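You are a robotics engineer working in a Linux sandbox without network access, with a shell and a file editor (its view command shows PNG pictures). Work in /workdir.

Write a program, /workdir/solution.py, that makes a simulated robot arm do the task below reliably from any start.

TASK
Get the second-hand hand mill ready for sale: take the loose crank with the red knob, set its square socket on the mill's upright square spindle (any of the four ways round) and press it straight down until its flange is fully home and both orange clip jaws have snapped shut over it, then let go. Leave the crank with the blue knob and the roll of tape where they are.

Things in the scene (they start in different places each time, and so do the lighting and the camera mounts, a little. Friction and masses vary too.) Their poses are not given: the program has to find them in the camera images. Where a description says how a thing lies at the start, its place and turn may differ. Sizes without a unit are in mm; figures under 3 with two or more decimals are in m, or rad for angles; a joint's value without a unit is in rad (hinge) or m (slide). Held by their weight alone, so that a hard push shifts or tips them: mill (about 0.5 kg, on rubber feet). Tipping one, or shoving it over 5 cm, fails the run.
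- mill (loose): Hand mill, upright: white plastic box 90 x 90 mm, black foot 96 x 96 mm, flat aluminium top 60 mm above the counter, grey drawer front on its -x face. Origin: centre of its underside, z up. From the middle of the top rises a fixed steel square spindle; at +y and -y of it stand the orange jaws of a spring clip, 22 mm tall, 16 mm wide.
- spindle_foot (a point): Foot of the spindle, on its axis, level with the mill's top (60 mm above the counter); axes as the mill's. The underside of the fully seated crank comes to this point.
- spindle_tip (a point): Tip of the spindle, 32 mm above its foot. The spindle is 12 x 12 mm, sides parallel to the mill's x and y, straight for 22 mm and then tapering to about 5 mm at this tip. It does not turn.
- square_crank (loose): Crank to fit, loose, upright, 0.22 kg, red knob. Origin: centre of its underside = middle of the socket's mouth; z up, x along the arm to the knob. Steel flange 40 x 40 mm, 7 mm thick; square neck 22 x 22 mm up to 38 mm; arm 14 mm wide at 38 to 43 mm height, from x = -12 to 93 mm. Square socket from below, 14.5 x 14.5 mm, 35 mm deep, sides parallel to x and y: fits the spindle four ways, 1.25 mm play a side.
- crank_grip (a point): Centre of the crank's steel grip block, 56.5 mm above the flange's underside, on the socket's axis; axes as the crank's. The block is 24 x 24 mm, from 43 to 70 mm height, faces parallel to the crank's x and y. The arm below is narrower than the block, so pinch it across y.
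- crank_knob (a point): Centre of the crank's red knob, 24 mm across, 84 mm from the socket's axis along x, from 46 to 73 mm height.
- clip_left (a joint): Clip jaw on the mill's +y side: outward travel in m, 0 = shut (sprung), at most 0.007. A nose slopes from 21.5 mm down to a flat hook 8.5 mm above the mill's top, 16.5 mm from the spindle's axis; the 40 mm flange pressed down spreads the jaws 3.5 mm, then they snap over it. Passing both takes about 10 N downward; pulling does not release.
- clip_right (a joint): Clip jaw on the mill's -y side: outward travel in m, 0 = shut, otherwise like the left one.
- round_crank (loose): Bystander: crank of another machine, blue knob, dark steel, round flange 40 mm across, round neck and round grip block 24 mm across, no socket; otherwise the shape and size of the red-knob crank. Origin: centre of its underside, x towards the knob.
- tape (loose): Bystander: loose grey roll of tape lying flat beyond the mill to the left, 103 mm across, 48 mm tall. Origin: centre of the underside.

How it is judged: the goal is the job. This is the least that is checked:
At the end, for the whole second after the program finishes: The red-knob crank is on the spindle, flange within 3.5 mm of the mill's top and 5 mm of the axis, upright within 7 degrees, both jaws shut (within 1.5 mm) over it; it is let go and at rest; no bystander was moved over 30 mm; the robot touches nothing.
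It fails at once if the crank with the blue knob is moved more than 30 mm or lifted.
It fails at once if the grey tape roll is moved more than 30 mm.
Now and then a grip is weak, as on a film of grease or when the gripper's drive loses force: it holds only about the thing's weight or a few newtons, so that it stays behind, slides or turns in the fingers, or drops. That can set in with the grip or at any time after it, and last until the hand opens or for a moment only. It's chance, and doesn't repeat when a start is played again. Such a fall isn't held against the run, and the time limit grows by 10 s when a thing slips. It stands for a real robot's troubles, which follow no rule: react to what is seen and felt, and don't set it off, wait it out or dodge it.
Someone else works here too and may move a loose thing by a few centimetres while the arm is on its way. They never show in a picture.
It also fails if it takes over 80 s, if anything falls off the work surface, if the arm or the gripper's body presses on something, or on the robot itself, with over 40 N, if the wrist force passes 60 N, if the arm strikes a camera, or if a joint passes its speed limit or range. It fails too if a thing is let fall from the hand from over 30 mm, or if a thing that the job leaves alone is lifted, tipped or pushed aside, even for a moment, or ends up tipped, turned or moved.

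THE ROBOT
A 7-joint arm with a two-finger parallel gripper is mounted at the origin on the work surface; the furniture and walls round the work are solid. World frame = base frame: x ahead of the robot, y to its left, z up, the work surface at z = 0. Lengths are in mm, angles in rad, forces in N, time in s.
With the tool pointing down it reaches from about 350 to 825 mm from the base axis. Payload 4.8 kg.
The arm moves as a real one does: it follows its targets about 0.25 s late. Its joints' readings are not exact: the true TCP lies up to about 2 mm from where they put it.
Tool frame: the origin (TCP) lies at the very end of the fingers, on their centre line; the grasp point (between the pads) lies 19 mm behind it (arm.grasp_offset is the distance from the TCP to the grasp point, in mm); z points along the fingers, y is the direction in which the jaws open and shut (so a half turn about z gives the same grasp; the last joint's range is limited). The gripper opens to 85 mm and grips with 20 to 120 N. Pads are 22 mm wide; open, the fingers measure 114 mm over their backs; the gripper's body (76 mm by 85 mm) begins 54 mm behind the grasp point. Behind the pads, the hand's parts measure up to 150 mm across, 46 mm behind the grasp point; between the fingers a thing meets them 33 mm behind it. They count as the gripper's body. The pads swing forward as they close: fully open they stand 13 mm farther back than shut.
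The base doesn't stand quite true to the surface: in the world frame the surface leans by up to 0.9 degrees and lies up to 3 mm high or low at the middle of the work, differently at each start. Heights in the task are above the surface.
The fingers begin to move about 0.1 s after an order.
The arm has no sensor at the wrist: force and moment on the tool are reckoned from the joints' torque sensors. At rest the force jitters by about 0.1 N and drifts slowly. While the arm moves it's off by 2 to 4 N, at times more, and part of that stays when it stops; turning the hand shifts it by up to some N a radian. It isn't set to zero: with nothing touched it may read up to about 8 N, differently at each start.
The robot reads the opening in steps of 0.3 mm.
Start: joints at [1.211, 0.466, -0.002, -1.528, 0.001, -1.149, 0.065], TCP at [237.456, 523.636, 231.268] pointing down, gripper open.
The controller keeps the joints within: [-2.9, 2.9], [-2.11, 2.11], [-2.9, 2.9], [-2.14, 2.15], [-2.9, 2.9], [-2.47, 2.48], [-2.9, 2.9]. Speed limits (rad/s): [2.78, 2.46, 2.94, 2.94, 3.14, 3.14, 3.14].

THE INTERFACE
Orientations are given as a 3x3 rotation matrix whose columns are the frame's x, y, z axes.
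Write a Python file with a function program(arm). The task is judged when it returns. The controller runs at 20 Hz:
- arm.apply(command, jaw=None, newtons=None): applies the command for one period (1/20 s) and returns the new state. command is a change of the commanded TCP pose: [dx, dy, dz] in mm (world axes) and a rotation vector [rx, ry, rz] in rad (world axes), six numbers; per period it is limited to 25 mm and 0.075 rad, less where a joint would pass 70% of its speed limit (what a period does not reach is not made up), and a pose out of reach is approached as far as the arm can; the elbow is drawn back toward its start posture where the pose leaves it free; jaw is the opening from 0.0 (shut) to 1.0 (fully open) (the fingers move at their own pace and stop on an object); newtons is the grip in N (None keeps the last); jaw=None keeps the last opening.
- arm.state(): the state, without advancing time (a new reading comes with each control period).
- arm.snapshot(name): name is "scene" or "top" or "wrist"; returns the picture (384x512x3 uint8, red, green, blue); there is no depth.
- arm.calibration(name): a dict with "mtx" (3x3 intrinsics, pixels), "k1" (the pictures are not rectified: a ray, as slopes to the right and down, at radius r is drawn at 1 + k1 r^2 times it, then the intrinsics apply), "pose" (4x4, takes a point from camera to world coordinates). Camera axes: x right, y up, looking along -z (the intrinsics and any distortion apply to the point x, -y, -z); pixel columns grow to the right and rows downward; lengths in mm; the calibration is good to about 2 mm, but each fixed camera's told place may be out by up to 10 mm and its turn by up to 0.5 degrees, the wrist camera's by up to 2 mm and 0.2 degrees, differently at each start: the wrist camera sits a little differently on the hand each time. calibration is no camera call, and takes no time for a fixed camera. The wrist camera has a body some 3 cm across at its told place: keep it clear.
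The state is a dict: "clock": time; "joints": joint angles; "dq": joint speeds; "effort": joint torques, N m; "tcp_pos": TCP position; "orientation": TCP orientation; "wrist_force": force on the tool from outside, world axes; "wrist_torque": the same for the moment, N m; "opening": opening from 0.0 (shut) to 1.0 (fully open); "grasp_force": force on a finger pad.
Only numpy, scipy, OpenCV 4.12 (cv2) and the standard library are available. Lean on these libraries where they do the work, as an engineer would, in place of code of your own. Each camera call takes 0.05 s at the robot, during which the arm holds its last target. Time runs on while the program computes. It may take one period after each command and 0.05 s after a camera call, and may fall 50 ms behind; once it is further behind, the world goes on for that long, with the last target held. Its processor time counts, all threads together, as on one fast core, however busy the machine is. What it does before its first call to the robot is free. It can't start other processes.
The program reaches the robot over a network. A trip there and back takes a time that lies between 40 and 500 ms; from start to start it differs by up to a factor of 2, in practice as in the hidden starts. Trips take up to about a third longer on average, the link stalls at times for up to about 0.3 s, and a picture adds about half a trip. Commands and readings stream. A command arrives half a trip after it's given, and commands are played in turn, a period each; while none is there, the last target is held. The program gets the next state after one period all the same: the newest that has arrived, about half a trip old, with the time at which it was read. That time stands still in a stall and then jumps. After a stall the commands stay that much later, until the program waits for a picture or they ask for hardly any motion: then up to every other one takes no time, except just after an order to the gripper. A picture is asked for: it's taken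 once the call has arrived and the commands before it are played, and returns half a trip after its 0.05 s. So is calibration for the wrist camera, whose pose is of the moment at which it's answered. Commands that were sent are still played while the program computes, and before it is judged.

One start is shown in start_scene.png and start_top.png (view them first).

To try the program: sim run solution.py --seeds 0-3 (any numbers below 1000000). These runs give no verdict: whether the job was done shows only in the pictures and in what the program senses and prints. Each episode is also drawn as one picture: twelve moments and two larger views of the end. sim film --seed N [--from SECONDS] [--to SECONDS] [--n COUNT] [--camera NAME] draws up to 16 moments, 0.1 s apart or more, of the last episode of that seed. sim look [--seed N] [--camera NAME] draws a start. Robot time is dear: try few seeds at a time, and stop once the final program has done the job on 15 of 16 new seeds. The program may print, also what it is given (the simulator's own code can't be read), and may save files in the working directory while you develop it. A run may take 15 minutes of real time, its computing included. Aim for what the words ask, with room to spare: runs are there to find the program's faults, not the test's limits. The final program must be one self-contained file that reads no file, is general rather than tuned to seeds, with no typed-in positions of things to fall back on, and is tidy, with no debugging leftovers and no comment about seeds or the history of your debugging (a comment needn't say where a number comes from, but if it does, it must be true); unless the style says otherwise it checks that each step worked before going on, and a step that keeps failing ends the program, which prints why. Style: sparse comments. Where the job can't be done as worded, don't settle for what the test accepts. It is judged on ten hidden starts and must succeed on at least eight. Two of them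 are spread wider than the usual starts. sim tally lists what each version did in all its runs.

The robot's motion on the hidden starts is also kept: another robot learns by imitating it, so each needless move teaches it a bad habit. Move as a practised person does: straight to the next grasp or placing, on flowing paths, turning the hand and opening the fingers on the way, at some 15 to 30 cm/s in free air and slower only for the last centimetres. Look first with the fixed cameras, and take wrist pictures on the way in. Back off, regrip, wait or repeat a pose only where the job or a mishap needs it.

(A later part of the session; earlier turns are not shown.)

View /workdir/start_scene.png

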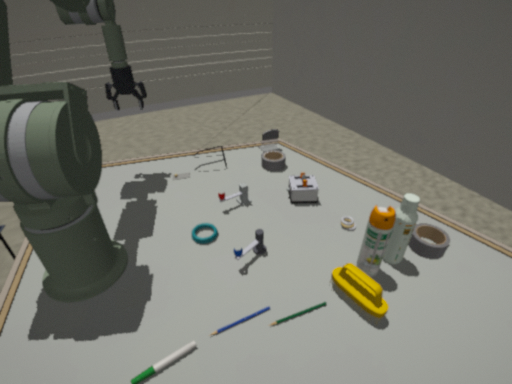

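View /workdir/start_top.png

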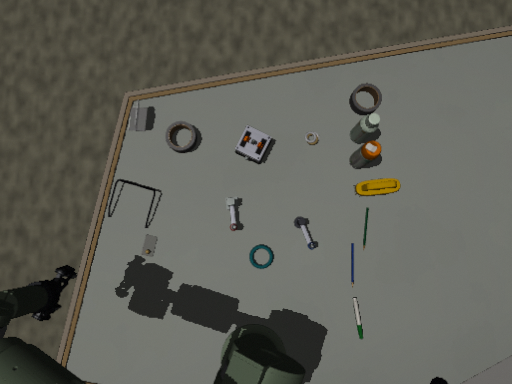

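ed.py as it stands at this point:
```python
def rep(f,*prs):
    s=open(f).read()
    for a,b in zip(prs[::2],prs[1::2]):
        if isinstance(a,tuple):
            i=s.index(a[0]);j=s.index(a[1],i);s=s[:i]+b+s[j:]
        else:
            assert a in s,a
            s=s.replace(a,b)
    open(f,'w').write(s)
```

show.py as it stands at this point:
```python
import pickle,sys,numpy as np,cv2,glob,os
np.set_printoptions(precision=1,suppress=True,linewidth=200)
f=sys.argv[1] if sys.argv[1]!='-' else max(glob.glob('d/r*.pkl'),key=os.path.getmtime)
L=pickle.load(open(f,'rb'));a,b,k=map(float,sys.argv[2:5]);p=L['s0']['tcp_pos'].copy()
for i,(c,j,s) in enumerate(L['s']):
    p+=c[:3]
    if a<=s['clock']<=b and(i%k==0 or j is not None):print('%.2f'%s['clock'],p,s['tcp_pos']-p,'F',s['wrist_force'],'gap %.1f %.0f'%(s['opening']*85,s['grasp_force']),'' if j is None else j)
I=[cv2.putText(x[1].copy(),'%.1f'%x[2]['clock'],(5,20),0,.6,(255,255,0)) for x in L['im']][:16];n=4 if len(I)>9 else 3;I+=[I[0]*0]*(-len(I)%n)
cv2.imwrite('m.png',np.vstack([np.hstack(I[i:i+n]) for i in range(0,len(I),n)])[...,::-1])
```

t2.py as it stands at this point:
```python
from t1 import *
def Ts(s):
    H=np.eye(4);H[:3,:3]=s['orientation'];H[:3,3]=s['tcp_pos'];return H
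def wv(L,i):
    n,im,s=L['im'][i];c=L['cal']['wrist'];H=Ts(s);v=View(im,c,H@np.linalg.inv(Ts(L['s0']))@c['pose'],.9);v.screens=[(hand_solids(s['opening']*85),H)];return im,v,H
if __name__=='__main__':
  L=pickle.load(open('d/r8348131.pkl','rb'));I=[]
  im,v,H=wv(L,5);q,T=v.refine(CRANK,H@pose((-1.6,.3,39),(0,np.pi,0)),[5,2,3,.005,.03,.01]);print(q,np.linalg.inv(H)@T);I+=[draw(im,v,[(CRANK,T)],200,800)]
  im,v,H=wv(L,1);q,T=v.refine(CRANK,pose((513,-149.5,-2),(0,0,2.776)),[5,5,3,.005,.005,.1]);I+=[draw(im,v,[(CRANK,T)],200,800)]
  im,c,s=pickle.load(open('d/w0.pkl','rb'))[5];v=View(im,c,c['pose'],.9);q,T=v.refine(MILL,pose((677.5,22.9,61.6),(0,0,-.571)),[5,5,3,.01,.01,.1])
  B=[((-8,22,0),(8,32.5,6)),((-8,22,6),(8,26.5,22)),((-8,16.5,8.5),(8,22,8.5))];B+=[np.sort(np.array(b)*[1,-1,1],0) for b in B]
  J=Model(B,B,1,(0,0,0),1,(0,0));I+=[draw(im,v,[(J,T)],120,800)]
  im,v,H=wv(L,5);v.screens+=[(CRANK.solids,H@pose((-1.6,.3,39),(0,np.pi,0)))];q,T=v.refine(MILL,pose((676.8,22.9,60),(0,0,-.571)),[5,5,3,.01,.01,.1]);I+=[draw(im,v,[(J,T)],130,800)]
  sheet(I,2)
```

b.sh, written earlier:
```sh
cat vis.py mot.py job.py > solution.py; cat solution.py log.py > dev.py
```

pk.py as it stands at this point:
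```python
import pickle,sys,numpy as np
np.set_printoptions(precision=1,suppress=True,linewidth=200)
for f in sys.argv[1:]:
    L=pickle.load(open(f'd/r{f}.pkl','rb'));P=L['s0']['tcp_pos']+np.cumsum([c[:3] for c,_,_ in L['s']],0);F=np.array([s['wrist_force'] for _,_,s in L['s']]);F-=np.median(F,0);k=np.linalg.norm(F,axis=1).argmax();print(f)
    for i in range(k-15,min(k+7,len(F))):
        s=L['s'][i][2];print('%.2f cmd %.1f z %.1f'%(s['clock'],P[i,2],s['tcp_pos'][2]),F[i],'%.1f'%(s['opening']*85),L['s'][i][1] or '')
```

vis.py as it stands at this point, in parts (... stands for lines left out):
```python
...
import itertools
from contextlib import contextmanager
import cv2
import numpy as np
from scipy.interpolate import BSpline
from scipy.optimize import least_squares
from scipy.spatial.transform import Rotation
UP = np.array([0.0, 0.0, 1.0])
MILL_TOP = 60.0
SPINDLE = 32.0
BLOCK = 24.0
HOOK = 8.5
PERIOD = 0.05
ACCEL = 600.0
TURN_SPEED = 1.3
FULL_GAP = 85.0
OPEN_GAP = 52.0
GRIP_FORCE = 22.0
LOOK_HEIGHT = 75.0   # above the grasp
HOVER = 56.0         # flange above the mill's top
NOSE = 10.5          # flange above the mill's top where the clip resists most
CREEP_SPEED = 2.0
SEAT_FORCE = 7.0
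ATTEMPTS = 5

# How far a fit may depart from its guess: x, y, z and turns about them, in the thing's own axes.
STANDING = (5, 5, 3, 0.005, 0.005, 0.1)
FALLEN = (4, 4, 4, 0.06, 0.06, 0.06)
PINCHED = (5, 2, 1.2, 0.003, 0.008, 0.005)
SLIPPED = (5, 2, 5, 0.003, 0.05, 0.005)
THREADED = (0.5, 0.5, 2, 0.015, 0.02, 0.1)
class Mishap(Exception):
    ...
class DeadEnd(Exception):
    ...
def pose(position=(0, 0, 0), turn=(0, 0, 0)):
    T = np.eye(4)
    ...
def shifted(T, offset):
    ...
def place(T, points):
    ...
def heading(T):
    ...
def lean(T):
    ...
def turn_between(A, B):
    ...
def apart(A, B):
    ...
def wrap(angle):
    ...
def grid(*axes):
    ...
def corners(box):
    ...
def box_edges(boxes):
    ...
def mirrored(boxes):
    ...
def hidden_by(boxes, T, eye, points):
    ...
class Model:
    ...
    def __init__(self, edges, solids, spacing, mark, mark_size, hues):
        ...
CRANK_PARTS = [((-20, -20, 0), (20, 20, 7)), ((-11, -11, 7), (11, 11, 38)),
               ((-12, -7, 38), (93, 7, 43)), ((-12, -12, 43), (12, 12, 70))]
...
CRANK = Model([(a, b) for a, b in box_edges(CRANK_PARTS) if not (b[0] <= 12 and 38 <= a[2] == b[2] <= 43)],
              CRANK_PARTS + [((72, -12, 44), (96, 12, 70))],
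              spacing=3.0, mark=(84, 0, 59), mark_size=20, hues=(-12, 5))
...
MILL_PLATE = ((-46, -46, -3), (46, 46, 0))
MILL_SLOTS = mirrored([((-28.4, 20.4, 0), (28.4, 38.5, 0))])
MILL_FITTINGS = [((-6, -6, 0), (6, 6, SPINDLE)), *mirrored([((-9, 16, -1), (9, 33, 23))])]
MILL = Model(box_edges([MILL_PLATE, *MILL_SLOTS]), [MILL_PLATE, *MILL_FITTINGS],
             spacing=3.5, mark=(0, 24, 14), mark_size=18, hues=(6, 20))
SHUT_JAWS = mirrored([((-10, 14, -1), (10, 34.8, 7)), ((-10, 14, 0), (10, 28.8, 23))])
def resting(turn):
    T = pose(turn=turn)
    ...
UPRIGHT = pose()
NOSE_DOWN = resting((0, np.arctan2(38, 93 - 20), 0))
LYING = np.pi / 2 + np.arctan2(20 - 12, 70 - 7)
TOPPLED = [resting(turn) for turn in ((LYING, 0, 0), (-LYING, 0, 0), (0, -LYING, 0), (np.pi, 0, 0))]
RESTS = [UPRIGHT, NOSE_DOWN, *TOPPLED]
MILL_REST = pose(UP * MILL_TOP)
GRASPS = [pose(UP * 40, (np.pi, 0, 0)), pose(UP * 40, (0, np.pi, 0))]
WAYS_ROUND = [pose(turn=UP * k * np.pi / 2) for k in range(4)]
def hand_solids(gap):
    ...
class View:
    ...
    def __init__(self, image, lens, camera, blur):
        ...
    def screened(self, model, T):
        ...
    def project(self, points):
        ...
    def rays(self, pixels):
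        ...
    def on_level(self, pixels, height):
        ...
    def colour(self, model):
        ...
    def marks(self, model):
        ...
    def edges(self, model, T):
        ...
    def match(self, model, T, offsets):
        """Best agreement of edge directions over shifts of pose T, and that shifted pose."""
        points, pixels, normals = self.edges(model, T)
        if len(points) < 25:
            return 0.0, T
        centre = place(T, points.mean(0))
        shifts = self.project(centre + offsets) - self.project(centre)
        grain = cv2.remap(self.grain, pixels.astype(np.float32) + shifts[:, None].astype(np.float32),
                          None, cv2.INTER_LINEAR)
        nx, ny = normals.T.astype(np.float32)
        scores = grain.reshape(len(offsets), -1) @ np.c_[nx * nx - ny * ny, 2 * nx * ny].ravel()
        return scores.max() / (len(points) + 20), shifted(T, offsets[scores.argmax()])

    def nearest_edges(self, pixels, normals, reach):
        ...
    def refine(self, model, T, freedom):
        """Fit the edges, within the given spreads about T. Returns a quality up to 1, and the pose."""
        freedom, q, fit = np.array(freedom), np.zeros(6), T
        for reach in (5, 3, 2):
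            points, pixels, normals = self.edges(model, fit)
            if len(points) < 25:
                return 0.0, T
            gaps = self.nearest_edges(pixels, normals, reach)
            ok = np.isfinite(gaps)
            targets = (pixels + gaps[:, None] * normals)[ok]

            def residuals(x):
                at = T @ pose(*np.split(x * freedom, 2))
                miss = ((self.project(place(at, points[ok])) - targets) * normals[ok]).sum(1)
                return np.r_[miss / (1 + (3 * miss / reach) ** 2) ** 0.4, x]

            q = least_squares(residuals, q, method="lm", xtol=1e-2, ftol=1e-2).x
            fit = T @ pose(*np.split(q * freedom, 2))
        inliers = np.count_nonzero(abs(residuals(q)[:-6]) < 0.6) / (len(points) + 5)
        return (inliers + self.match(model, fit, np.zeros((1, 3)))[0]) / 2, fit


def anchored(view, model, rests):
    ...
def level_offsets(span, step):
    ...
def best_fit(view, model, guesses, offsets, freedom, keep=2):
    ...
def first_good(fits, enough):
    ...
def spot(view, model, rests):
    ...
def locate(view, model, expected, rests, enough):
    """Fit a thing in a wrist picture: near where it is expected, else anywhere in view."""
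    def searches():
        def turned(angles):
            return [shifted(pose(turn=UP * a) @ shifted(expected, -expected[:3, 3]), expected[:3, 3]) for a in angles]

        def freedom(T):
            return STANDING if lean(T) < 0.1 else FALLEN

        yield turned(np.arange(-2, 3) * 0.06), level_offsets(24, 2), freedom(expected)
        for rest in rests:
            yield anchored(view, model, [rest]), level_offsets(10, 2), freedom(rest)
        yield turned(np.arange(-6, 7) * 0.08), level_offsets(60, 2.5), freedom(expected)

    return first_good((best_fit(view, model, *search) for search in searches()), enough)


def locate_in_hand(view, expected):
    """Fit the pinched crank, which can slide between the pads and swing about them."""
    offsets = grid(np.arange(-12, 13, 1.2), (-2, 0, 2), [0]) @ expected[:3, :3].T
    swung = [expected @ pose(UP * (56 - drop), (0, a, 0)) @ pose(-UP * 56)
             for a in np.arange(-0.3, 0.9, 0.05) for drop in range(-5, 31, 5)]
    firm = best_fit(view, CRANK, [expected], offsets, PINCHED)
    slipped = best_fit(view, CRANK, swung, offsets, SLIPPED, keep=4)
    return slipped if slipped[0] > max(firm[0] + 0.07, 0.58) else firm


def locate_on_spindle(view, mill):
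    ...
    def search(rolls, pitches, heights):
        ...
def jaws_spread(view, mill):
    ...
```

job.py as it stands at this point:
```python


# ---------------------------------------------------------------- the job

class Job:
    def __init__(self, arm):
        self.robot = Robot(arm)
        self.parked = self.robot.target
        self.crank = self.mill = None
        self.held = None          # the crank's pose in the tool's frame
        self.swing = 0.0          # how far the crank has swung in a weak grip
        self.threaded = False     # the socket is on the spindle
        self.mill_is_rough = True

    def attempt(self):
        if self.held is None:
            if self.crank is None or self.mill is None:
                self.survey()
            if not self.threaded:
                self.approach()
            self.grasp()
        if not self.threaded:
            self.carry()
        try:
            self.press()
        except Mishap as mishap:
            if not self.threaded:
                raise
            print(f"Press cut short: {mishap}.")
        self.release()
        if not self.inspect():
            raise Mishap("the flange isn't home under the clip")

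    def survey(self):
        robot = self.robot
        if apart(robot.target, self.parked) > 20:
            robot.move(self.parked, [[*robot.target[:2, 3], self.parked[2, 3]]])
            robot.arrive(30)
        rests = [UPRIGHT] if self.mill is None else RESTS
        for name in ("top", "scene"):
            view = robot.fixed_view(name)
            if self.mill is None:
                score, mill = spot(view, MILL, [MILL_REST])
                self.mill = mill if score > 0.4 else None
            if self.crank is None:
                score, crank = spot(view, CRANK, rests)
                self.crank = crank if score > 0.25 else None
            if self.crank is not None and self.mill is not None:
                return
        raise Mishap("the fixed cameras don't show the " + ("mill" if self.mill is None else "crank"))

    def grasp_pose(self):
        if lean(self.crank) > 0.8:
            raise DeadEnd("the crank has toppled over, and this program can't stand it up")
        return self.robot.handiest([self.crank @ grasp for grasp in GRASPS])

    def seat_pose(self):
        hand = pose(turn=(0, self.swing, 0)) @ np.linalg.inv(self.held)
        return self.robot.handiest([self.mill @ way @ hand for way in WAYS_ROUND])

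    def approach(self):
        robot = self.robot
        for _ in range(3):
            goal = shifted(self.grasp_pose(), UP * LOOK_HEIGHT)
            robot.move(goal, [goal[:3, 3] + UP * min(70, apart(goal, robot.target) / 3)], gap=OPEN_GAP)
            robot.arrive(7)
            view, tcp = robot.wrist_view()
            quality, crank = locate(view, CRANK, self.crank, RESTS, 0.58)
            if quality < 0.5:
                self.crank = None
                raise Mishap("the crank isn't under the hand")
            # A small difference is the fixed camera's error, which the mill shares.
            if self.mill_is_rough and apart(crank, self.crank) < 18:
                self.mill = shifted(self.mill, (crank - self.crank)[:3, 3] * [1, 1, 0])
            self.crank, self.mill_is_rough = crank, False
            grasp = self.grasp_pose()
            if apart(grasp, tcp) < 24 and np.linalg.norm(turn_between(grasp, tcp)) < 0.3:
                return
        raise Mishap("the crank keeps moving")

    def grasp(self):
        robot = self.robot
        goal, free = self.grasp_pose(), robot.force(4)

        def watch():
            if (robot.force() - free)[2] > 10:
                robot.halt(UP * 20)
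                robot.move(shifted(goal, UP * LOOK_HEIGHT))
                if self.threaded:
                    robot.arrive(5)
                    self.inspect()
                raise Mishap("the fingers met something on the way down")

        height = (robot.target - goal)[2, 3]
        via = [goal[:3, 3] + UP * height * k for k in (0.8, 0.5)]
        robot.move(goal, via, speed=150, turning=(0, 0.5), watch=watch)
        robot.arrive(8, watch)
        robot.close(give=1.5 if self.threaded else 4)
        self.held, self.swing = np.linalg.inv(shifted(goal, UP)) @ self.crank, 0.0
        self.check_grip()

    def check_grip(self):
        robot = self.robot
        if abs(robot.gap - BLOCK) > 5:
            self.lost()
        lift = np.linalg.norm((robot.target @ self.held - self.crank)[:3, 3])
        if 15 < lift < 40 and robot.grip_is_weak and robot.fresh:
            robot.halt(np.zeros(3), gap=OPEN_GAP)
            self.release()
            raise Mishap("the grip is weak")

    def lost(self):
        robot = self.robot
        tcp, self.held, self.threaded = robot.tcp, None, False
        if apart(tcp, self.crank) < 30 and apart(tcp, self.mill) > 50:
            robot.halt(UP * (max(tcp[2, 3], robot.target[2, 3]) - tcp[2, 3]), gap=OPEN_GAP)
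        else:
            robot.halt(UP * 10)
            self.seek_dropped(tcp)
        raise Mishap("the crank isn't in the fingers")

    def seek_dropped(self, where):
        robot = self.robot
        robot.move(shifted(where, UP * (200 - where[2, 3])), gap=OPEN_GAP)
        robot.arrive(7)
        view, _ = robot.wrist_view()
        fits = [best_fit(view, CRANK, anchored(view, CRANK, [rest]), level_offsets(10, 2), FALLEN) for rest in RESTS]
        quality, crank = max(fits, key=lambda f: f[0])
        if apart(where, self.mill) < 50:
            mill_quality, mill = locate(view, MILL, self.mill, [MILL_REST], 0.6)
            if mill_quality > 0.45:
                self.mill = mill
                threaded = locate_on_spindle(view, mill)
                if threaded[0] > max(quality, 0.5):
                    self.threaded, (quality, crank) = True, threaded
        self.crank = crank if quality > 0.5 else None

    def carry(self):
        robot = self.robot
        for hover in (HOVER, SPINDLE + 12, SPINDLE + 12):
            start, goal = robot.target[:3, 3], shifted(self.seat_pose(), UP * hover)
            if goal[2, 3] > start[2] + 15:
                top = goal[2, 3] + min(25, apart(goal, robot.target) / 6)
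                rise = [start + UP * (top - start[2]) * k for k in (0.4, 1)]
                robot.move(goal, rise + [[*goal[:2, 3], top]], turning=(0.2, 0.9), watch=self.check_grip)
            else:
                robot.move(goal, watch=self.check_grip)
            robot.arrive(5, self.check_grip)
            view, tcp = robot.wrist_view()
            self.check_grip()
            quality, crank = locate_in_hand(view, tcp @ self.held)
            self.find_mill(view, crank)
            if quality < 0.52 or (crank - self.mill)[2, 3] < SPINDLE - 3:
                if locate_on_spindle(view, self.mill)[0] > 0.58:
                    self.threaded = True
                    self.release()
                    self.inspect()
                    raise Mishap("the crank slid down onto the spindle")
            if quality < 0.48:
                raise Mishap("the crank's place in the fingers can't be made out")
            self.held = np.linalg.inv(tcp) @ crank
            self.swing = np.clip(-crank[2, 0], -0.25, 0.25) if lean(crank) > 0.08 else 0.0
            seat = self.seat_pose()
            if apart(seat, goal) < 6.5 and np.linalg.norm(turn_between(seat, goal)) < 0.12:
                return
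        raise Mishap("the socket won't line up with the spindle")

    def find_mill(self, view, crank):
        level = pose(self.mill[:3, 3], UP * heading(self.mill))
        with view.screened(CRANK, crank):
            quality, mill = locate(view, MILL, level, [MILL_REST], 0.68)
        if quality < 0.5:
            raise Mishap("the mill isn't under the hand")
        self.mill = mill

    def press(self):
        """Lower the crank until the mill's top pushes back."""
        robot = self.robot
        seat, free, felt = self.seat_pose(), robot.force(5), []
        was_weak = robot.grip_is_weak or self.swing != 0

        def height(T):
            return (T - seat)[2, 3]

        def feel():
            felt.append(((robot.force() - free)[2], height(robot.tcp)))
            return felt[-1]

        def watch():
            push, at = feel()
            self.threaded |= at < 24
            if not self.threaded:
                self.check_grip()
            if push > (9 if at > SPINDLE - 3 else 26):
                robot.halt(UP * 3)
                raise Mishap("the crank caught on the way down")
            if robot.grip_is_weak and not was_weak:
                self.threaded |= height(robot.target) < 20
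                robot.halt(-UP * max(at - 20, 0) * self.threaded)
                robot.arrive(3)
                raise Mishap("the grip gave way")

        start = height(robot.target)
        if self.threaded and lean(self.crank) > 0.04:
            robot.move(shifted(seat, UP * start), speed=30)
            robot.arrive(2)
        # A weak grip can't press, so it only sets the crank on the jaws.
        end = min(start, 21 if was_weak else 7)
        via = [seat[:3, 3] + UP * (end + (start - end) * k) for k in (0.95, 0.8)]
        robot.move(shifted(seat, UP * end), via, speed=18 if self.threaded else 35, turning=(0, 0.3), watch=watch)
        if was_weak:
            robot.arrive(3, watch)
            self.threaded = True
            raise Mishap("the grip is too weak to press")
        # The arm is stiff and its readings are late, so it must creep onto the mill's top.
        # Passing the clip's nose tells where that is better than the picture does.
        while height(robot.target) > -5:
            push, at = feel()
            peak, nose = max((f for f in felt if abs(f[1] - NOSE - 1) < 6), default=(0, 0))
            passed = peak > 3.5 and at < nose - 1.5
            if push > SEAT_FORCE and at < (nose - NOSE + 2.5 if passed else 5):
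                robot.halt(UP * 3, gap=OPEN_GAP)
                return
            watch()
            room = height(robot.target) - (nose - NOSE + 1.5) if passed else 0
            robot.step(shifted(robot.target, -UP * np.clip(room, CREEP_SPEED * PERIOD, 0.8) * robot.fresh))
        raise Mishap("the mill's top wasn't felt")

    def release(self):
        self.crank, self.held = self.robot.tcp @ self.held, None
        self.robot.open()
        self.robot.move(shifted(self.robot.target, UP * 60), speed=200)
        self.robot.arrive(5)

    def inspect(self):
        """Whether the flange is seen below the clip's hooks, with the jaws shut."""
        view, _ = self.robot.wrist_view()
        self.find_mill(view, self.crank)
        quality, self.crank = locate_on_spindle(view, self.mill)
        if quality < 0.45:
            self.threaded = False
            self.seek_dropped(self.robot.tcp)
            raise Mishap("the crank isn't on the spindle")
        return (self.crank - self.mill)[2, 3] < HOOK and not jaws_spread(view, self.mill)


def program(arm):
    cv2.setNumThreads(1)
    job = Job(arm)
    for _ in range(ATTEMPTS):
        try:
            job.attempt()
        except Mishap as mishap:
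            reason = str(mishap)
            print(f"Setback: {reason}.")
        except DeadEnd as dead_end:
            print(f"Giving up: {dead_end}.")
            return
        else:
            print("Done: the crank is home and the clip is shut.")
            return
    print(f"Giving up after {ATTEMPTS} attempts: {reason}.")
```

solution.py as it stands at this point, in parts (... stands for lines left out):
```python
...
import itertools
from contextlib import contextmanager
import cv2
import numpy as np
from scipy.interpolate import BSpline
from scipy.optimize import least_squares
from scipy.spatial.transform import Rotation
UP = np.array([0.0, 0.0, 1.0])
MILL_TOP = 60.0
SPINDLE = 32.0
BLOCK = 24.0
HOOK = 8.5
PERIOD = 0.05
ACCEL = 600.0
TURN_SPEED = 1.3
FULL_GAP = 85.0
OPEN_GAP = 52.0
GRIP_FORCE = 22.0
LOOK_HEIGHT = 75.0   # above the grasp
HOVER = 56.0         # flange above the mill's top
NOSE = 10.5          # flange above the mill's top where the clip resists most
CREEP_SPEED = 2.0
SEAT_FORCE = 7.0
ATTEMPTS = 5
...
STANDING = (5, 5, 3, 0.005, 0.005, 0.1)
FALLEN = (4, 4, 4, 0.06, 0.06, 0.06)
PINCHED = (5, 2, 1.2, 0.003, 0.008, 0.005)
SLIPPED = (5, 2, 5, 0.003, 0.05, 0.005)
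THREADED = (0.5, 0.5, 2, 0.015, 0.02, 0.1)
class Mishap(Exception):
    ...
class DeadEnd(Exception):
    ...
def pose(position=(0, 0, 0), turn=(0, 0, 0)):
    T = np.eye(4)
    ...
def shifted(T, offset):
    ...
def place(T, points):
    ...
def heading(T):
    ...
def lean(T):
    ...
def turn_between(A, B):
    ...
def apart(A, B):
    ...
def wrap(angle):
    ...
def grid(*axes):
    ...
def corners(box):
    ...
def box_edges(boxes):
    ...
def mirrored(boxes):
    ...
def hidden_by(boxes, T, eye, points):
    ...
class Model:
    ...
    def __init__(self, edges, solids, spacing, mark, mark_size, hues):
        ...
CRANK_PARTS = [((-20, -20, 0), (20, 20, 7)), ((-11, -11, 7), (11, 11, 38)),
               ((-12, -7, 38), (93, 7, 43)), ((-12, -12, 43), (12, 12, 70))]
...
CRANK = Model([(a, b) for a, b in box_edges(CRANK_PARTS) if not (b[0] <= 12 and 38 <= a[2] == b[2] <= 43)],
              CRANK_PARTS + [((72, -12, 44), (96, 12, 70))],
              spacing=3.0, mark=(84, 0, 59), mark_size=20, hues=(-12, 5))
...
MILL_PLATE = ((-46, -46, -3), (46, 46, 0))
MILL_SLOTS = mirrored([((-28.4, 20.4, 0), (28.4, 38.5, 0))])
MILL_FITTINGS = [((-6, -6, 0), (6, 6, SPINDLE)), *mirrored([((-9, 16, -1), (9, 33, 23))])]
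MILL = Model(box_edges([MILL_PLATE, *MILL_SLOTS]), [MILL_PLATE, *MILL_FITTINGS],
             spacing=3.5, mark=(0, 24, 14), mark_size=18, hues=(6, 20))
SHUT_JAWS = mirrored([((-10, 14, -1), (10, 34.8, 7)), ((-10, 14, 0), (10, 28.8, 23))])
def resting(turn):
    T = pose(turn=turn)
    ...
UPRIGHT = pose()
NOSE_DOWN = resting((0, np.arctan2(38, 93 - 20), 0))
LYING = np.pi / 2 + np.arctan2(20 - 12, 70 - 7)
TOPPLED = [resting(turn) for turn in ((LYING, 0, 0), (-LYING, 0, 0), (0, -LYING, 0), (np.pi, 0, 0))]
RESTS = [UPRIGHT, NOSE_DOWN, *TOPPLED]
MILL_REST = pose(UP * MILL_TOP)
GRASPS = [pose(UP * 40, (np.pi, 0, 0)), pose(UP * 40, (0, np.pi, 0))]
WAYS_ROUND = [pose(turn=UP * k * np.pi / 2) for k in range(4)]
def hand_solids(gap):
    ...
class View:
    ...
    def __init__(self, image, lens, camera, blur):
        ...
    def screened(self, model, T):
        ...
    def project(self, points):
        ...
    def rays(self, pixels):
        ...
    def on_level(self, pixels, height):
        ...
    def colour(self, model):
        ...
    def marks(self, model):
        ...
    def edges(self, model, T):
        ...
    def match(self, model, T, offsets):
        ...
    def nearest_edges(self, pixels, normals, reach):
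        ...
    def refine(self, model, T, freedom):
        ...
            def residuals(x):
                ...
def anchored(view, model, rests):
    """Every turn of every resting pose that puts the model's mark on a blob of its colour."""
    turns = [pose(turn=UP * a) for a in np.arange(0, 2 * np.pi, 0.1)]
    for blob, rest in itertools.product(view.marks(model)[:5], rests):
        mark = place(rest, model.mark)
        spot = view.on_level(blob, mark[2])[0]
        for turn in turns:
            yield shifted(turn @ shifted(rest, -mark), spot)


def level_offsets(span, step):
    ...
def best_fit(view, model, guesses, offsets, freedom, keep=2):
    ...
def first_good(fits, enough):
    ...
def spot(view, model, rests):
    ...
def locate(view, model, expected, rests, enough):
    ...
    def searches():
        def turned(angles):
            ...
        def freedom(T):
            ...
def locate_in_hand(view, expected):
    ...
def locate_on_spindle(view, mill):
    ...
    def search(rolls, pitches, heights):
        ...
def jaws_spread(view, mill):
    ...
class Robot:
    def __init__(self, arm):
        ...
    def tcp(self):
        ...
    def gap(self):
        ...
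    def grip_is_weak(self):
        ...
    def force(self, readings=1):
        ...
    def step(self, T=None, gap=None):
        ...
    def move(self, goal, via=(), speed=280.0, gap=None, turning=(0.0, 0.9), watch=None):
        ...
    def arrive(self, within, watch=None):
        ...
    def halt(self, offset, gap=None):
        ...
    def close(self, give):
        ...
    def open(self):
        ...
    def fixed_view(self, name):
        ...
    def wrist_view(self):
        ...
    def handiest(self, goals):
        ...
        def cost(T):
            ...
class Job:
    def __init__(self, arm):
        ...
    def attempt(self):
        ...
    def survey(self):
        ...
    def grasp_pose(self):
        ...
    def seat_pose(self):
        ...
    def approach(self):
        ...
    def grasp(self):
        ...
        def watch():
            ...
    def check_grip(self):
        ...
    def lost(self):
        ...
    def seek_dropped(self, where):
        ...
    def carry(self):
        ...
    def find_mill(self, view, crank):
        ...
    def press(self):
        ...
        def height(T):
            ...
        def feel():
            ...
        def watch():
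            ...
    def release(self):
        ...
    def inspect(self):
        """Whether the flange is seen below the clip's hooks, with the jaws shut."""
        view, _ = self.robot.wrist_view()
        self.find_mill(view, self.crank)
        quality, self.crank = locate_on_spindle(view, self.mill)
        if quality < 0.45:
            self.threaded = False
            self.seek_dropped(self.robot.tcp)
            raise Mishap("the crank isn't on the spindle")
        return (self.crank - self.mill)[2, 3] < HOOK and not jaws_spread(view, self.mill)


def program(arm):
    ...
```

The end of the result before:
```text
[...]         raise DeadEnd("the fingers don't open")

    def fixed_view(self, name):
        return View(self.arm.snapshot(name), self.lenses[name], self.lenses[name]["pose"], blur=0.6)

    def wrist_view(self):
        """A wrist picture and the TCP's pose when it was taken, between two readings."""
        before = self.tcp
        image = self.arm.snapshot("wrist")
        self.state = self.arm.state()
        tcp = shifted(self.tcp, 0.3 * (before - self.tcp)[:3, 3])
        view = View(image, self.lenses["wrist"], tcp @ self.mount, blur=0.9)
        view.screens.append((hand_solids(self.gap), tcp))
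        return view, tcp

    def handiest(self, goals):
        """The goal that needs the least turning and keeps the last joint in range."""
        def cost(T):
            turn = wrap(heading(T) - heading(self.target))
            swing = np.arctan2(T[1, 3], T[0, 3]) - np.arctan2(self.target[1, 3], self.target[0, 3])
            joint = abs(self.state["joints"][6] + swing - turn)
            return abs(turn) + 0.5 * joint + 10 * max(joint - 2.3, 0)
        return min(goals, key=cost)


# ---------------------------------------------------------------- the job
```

```bash
cd /workdir; python3 - <<'E'
import pickle,numpy as np
for f,t,c in(('4133796',3.4,(478,-170)),('4751263',3.0,(420,-135)),('1908898',2.8,(482,197)),('5221923',2.2,(462,268)),('3659140',2.7,(457,-60))):
    S=[s for _,_,s in pickle.load(open(f'd/r{f}.pkl','rb'))['s']];p=min(S,key=lambda s:abs(s['clock']-t))['tcp_pos'];print(np.linalg.norm(p[:2]-c).round(),p[2].round())
from ed import rep
rep('vis.py',"spot = view.on_level(blob","point = view.on_level(blob","-mark), spot)","-mark), point)")
rep('job.py',"< HOOK and not","< HOOK and lean(self.crank) < 0.1 and not","seen below the clip's hooks","seen level below the clip's hooks")
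E
sh b.sh; sim run solution.py --seeds 1000-1007
```

```text
103.0 167.0
222.0 191.0
60.0 168.0
58.0 175.0
184.0 187.0
seed 1000: ran (18.62 s, 0.85 s of it while the program computed)
  peaks (forces smoothed over 0.04 s; joint_speed as a share of its limit): {'wrist_N': 36.83, 'joint_speed': 0.31}; upsets: ['square_crank was moved 30 mm at 3.2 s']
  printed:
    Done: the crank is home and the clip is shut.
seed 1001: ran (18.22 s, 0.88 s of it while the program computed)
  peaks (forces smoothed over 0.04 s; joint_speed as a share of its limit): {'wrist_N': 11.48, 'joint_speed': 0.28}; upsets: ['square_crank was moved 31 mm at 3.5 s']
  printed:
    Done: the crank is home and the clip is shut.
seed 1002: ran (14.58 s, 0.6 s of it while the program computed)
  peaks (forces smoothed over 0.04 s; joint_speed as a share of its limit): {'wrist_N': 30.11, 'joint_speed': 0.4}
  printed:
    Done: the crank is home and the clip is shut.
seed 1003: ran (6.62 s, 0.72 s of it while the program computed)
  peaks (forces smoothed over 0.04 s; joint_speed as a share of its limit): {'wrist_N': 0.97, 'joint_speed': 0.22}; upsets: ['square_crank was moved 34 mm at 3.2 s']
  printed:
    Giving up: the crank has toppled over, and this program can't stand it up.
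seed 1004: ran (18.67 s, 0.97 s of it while the program computed)
  peaks (forces smoothed over 0.04 s; joint_speed as a share of its limit): {'wrist_N': 10.32, 'joint_speed': 0.35}; upsets: ['square_crank was moved 32 mm at 2.5 s']
  printed:
    Done: the crank is home and the clip is shut.
seed 1005: ran (24.04 s, 0.52 s of it while the program computed)
  peaks (forces smoothed over 0.04 s; joint_speed as a share of its limit): {'wrist_N': 23.16, 'joint_speed': 0.44}
  printed:
    Setback: the grip is weak.
    Setback: the grip is weak.
    Done: the crank is home and the clip is shut.
seed 1006: ran (15.1 s, 0.57 s of it while the program computed)
  peaks (forces smoothed over 0.04 s; joint_speed as a share of its limit): {'wrist_N': 18.55, 'joint_speed': 0.29}; upsets: ['square_crank was moved 27 mm at 3.1 s']
  printed:
    Done: the crank is home and the clip is shut.
seed 1007: ran (14.9 s, 0.82 s of it while the program computed)
  peaks (forces smoothed over 0.04 s; joint_speed as a share of its limit): {'wrist_N': 33.99, 'joint_speed': 0.21}; upsets: ['square_crank was moved 19 mm at 1.7 s']
  printed:
    Done: the crank is home and the clip is shut.
seed 1000 drawn, picture: /workdir/pics/film_53_1000.png
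seed 1001 drawn, picture: /workdir/pics/film_53_1001.png
seed 1002 drawn, picture: /workdir/pics/film_53_1002.png
seed 1003 drawn, picture: /workdir/pics/film_53_1003.png
seed 1004 drawn, picture: /workdir/pics/film_53_1004.png
seed 1005 drawn, picture: /workdir/pics/film_53_1005.png
seed 1006 drawn, picture: /workdir/pics/film_53_1006.png
seed 1007 drawn, picture: /workdir/pics/film_53_1007.png
8 run
```

```bash
cd /workdir; sim run dev.py --seeds 1005 | grep -v drawn; python3 - <<'E'
import pickle,glob,os
L=pickle.load(open(max(glob.glob('d/r*.pkl'),key=os.path.getmtime),'rb'));print([(round(s['clock'],1),round(s['grasp_force'])) for _,_,s in L['s'] if s['grasp_force']>.5][:50])
E
sim run dev.py --seeds 1003; python3 show.py - 0 0 1
```

View /workdir/m.png

```text
seed 1005: ran (14.97 s, 0.57 s of it while the program computed)
  peaks (forces smoothed over 0.04 s; joint_speed as a share of its limit): {'wrist_N': 29.13, 'joint_speed': 0.44}
  printed:
    0.00 spot M 0.79 [666.05 -75.12  60.  ] [   0.      0.   -170.92] 
    0.00 spot C 0.56 [446.37 124.89   0.  ] [  0.     0.   -62.06] 
    3.60 locate C 0.69 [453.48 138.14   0.02] [ -0.07   0.17 -64.4 ] 
    8.11 locate_in_hand C 0.74 [ 0.71  0.03 -0.75] [ 0.02  0.14 -0.11] 
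    8.11 locate M 0.81 [673.99 -64.11  54.94] [  -0.13    0.02 -170.53] 
    11.70 press None at 3.2
    13.43 locate M 0.79 [674.48 -64.56  54.09] [  -0.13    0.05 -170.49] 
    13.43 locate_on_spindle C 0.71 [ 0.13  0.2  -0.86] [-0.15  0.74 90.52] False
    Done: the crank is home and the clip is shut.
    d/r8727739.pkl
1 run
[(5.3, 27), (5.3, 26), (5.4, 26), (5.5, 26), (5.5, 26), (5.5, 26), (5.6, 26), (5.7, 26), (5.7, 24), (5.8, 24), (5.8, 24), (5.8, 24), (5.9, 24), (6.0, 24), (6.0, 24), (6.0, 24), (6.1, 24), (6.1, 24), (6.2, 24), (6.2, 24), (6.3, 24), (6.3, 24), (6.4, 24), (6.5, 24), (6.5, 24), (6.5, 24), (6.6, 24), (6.6, 24), (6.7, 24), (6.8, 24), (6.8, 24), (6.8, 24), (6.9, 24), (7.0, 24), (7.0, 24), (7.0, 24), (7.1, 24), (7.2, 24), (7.2, 24), (7.2, 24), (7.3, 24), (7.3, 24), (7.4, 24), (7.5, 24), (7.5, 24), (7.5, 24), (7.6, 24), (7.7, 24), (7.7, 24), (7.8, 24)]
seed 1003: ran (6.62 s, 0.68 s of it while the program computed)
  peaks (forces smoothed over 0.04 s; joint_speed as a share of its limit): {'wrist_N': 0.97, 'joint_speed': 0.22}; upsets: ['square_crank was moved 34 mm at 3.3 s']
  printed:
    0.00 spot M 0.75 [531.97   3.73  60.  ] [   0.      0.   -170.92] 
    0.00 spot C 0.54 [ 567.06 -140.78    0.  ] [ 0.    0.   45.84] 
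    4.72 locate C 0.58 [524.82  30.16  21.04] [-100.58   -0.01  -78.66] 
    Giving up: the crank has toppled over, and this program can't stand it up.
    d/r9390013.pkl
seed 1003 drawn, picture: /workdir/pics/film_55_1003.png
1 run
```

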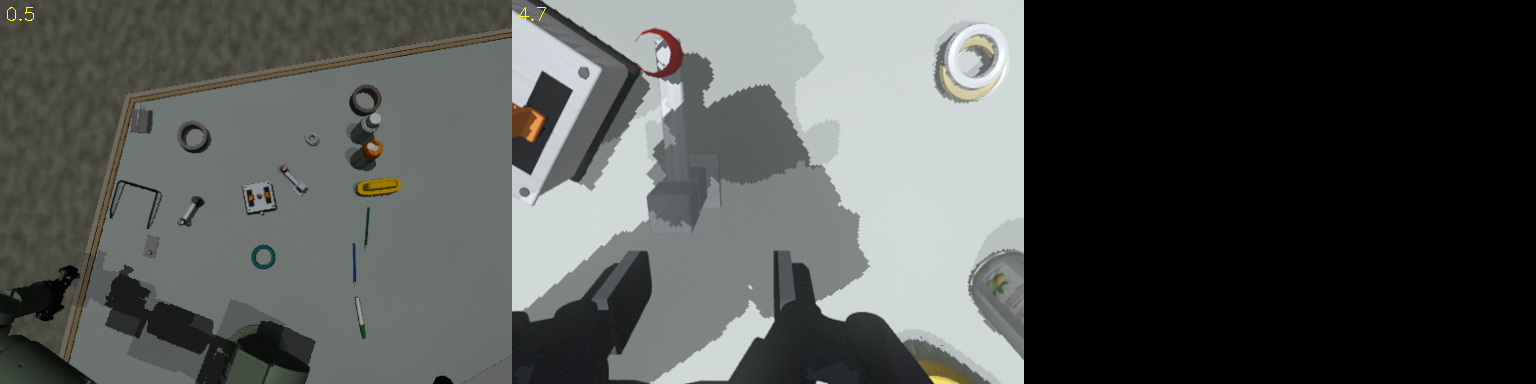

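```bash
cd /workdir; cat > t9.py <<'E'
from t2 import *
L=pickle.load(open('d/r9390013.pkl','rb'));im,v,H=wv(L,1);print(v.marks(CRANK));I=[]
R=sorted((v.match(CRANK,T,level_offsets(10,2)) for T in anchored(v,CRANK,[UPRIGHT])),key=lambda m:-m[0])
for s,T in R[:6]:
    q,F=v.refine(CRANK,T,STANDING);q2,F2=v.refine(CRANK,F,STANDING);print(s,T[:3,3],heading(T),len(v.edges(CRANK,T)[0]),q,F[:3,3],q2);I.append(draw(im,v,[(CRANK,F)],230,500))
sheet(I,3);h=v.hsv[100:145,0:40].reshape(-1,3);print(np.bincount(h[h[:,1]>75,0]));h=v.hsv[25:80,120:175].reshape(-1,3);print(np.unique(h[h[:,1]>75,0],return_counts=True))
E
python3 t9.py
```

View /workdir/m.png

```text
[(np.float64(150.0), np.float64(52.5))]
0.4900923 [ 546.76 -116.9     0.  ] 0.8 187 0.5531736512978871 [ 544.74 -117.11   -8.02] 0.5986918707688649
0.39817908 [573.46  27.91   0.  ] -1.2831853071795865 61 0.322600295516982 [573.36  27.57   0.09] 0.32029830453111163
0.37998268 [ 549.07 -116.44    0.  ] 0.9 183 0.4482033981217278 [ 545.63 -117.1    -7.41] 0.47089508027618465
0.31123653 [575.54  15.13   0.  ] -1.183185307179586 91 0.23209880672547284 [576.74  14.27   0.06] 0.26056415926326404
0.2688505 [ 549.04 -116.75    0.  ] 0.7000000000000001 184 0.3942089277412255 [ 547.53 -116.44   -3.91] 0.4119847808520831
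0.26711354 [581.62  35.89   0.  ] -1.383185307179586 30 0.40291070535376267 [582.11  35.7   -0.34] 0.402558277990367
[  0   0   0   0   0   1   4   2   7   7  12  22 139 495 127 146]
(array([  0,   1,   2,   3, 176, 178, 179], dtype=uint8), array([236, 309,  69,   4,   1,  12,  65]))
```

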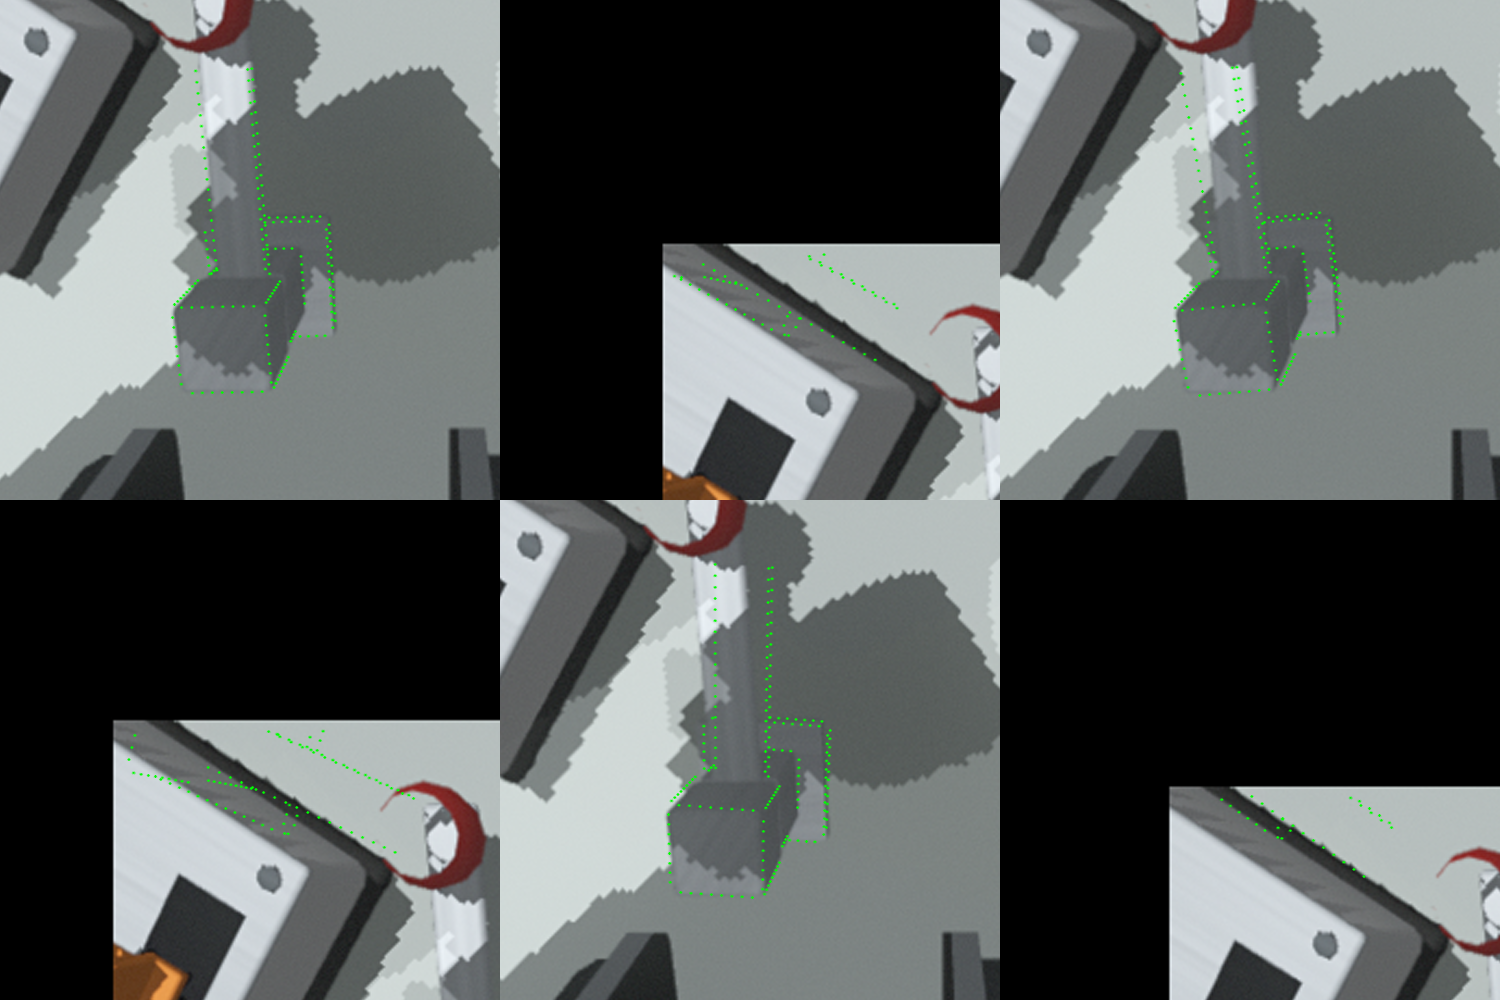

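```bash
cd /workdir; python3 - <<'E'
from ed import rep
rep('vis.py',"/ (len(points) + 20)","/ (max(len(points), FULL_SIGHT) + 20)","/ (len(points) + 5)","/ (max(len(points), FULL_SIGHT) + 5)",
"ATTEMPTS = 5\n","ATTEMPTS = 6\nFULL_SIGHT = 100     # a fit that shows fewer edge points counts for less\n",
("    def searches():\n        def turned","def locate_in_hand"),'''    def turned(T, step, count):
        return [shifted(pose(turn=UP * step * k) @ shifted(T, -T[:3, 3]), T[:3, 3]) for k in range(-count, count + 1)]

    def search(guesses, offsets):
        _, T = max((view.match(model, T, offsets) for T in guesses), key=lambda m: m[0], default=(0.0, expected))
        freedom = STANDING if lean(T) < 0.1 else FALLEN
        return best_fit(view, model, turned(T, 0.02, 5), level_offsets(4, 0.8), freedom, keep=3)

    stages = [(turned(expected, 0.06, 3), level_offsets(24, 2)),
              *((anchored(view, model, [rest]), level_offsets(10, 2)) for rest in rests),
              (turned(expected, 0.08, 6), level_offsets(60, 2.5))]
    return first_good((search(*stage) for stage in stages), enough)


''')
rep('job.py',"        rests = [UPRIGHT] if self.mill is None else RESTS\n","","CRANK, rests)","CRANK, self.rests)","self.crank, RESTS, 0.58","self.crank, self.rests, 0.6",
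"        self.mill_is_rough = True\n","        self.rests = [UPRIGHT]    # the ways the crank may be lying\n        self.mill_is_rough = True\n",
"        goal, free = self.grasp_pose(), robot.force(4)\n","        goal, free = self.grasp_pose(), robot.force(4)\n        self.rests = RESTS\n",
"            if quality < 0.5:\n                self.crank = None","            if quality < 0.4:\n                self.crank = None",
"            if apart(grasp, tcp) < 24","            if quality > 0.52 and apart(grasp, tcp) < 24")
E
sh b.sh
cat > t10.py <<'E'
from t2 import *
import os
rng=np.random.default_rng(0)
for f in sorted(glob.glob('d/r*.pkl'),key=os.path.getmtime):
    L=pickle.load(open(f,'rb'));c=L['cal']['top'];tv=View(L['im'][0][1],c,c['pose'],.6);_,C=spot(tv,CRANK,[UPRIGHT]);_,M=spot(tv,MILL,[MILL_REST]);im,v,H=wv(L,1)
    q,T=locate(v,CRANK,C,[UPRIGHT],.6);pert=lambda T,z:pose([*(T[:2,3]+rng.uniform(-40,40,2)),z],UP*(heading(T)+rng.uniform(-.3,.3)))
    R=[locate(v,CRANK,pert(T,0),RESTS,.6) for _ in range(8)];o='%s C %.2f z %.1f minq %.2f err %.1f'%(f[3:10],q,T[2,3],min(r[0] for r in R),max(apart(r[1],T) for r in R))
    hv=[i for i,x in enumerate(L['im']) if x[0]=='wrist' and .2<x[2]['opening']<.285]
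    if hv:
        im,v,H=wv(L,hv[0]);G=0 if v.colour(CRANK)[:190].sum()>80 else 1;q,T=locate_in_hand(v,H@np.linalg.inv(GRASPS[G]));o+=' | hand %.2f n %d'%(q,len(v.edges(CRANK,T)[0]))
        with v.screened(CRANK,T):
            q,M=locate(v,MILL,M,[MILL_REST],.68);R=[locate(v,MILL,pert(M,60),[MILL_REST],.68) for _ in range(8)]
        o+=' | M %.2f minq %.2f err %.1f'%(q,min(r[0] for r in R),max(apart(r[1],M) for r in R))
    print(o)
E
OMP_NUM_THREADS=1 python3 t10.py
```

```text
8348131 C 0.72 z -2.4 minq 0.72 err 0.1 | hand 0.77 n 99 | M 0.87 minq 0.75 err 5.1
7663392 C 0.70 z -3.4 minq 0.70 err 0.2 | hand 0.68 n 121 | M 0.87 minq 0.75 err 7.2
8062260 C 0.72 z -5.4 minq 0.70 err 0.2 | hand 0.77 n 106 | M 0.89 minq 0.88 err 0.1
8744279 C 0.68 z -1.1 minq 0.65 err 0.8 | hand 0.71 n 120 | M 0.90 minq 0.90 err 0.0
836035. C 0.61 z -5.7 minq 0.61 err 0.1 | hand 0.69 n 147 | M 0.81 minq 0.74 err 0.6
1090492 C 0.76 z -0.7 minq 0.75 err 0.3 | hand 0.73 n 124 | M 0.86 minq 0.86 err 0.0
3847490 C 0.78 z -3.2 minq 0.72 err 0.4 | hand 0.81 n 120 | M 0.88 minq 0.88 err 0.0
4133796 C 0.65 z -7.1 minq 0.65 err 0.2 | hand 0.67 n 149 | M 0.86 minq 0.70 err 8.9
4751263 C 0.60 z -5.6 minq 0.61 err 0.4 | hand 0.67 n 149 | M 0.81 minq 0.70 err 8.3
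4336853 C 0.77 z -0.7 minq 0.75 err 0.1 | hand 0.61 n 149 | M 0.84 minq 0.83 err 0.0
9058621 C 0.71 z -2.6 minq 0.70 err 0.2 | hand 0.75 n 116 | M 0.83 minq 0.83 err 0.0
698324. C 0.84 z -6.5 minq 0.74 err 1.7 | hand 0.76 n 124 | M 0.89 minq 0.73 err 5.2
1908898 C 0.72 z -3.4 minq 0.72 err 0.3 | hand 0.68 n 118 | M 0.87 minq 0.87 err 0.0
5221923 C 0.67 z -5.1 minq 0.63 err 2.4 | hand 0.68 n 148 | M 0.85 minq 0.85 err 0.0
7565551 C 0.77 z -4.3 minq 0.66 err 1.0 | hand 0.72 n 119 | M 0.91 minq 0.91 err 0.0
9885492 C 0.78 z -4.2 minq 0.75 err 0.2 | hand 0.70 n 122 | M 0.90 minq 0.90 err 0.0
1265256 C 0.77 z -1.3 minq 0.77 err 0.0 | hand 0.73 n 122 | M 0.73 minq 0.79 err 8.6
3659140 C 0.75 z -6.5 minq 0.64 err 0.7 | hand 0.61 n 148 | M 0.86 minq 0.70 err 6.4
8271708 C 0.82 z -1.7 minq 0.82 err 0.0 | hand 0.69 n 119 | M 0.89 minq 0.89 err 0.0
3384285 C 0.73 z -0.5 minq 0.71 err 0.5 | hand 0.72 n 114 | M 0.87 minq 0.87 err 0.0
5994714 C 0.66 z -4.2 minq 0.66 err 0.9 | hand 0.73 n 157 | M 0.89 minq 0.89 err 0.0
9127261 C 0.79 z -5.7 minq 0.79 err 0.4 | hand 0.77 n 124 | M 0.90 minq 0.89 err 0.1
2431542 C 0.76 z -2.3 minq 0.76 err 0.0 | hand 0.79 n 118 | M 0.91 minq 0.72 err 7.9
4650583 C 0.77 z -1.5 minq 0.77 err 0.1 | hand 0.72 n 122 | M 0.85 minq 0.71 err 5.3
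2868917 C 0.85 z -1.7 minq 0.84 err 0.0
4641159 C 0.84 z -6.4 minq 0.84 err 0.0
4642376 C 0.78 z -4.7 minq 0.78 err 0.1 | hand 0.69 n 123 | M 0.88 minq 0.88 err 0.0
1520970 C 0.84 z -6.3 minq 0.84 err 0.0
442730. C 0.71 z -2.9 minq 0.71 err 0.3 | hand 0.75 n 120 | M 0.88 minq 0.88 err 0.0
8226060 C 0.84 z -6.3 minq 0.84 err 0.0 | hand 0.33 n 123 | M 0.90 minq 0.90 err 0.0
3110536 C 0.76 z -0.5 minq 0.75 err 0.3 | hand 0.72 n 149 | M 0.84 minq 0.83 err 0.0
4116045 C 0.76 z -0.5 minq 0.77 err 0.0 | hand 0.83 n 160 | M 0.87 minq 0.87 err 0.0
8727739 C 0.70 z -1.1 minq 0.70 err 0.1 | hand 0.74 n 106 | M 0.81 minq 0.81 err 0.0
9390013 C 0.58 z -6.7 minq 0.62 err 151.1
```

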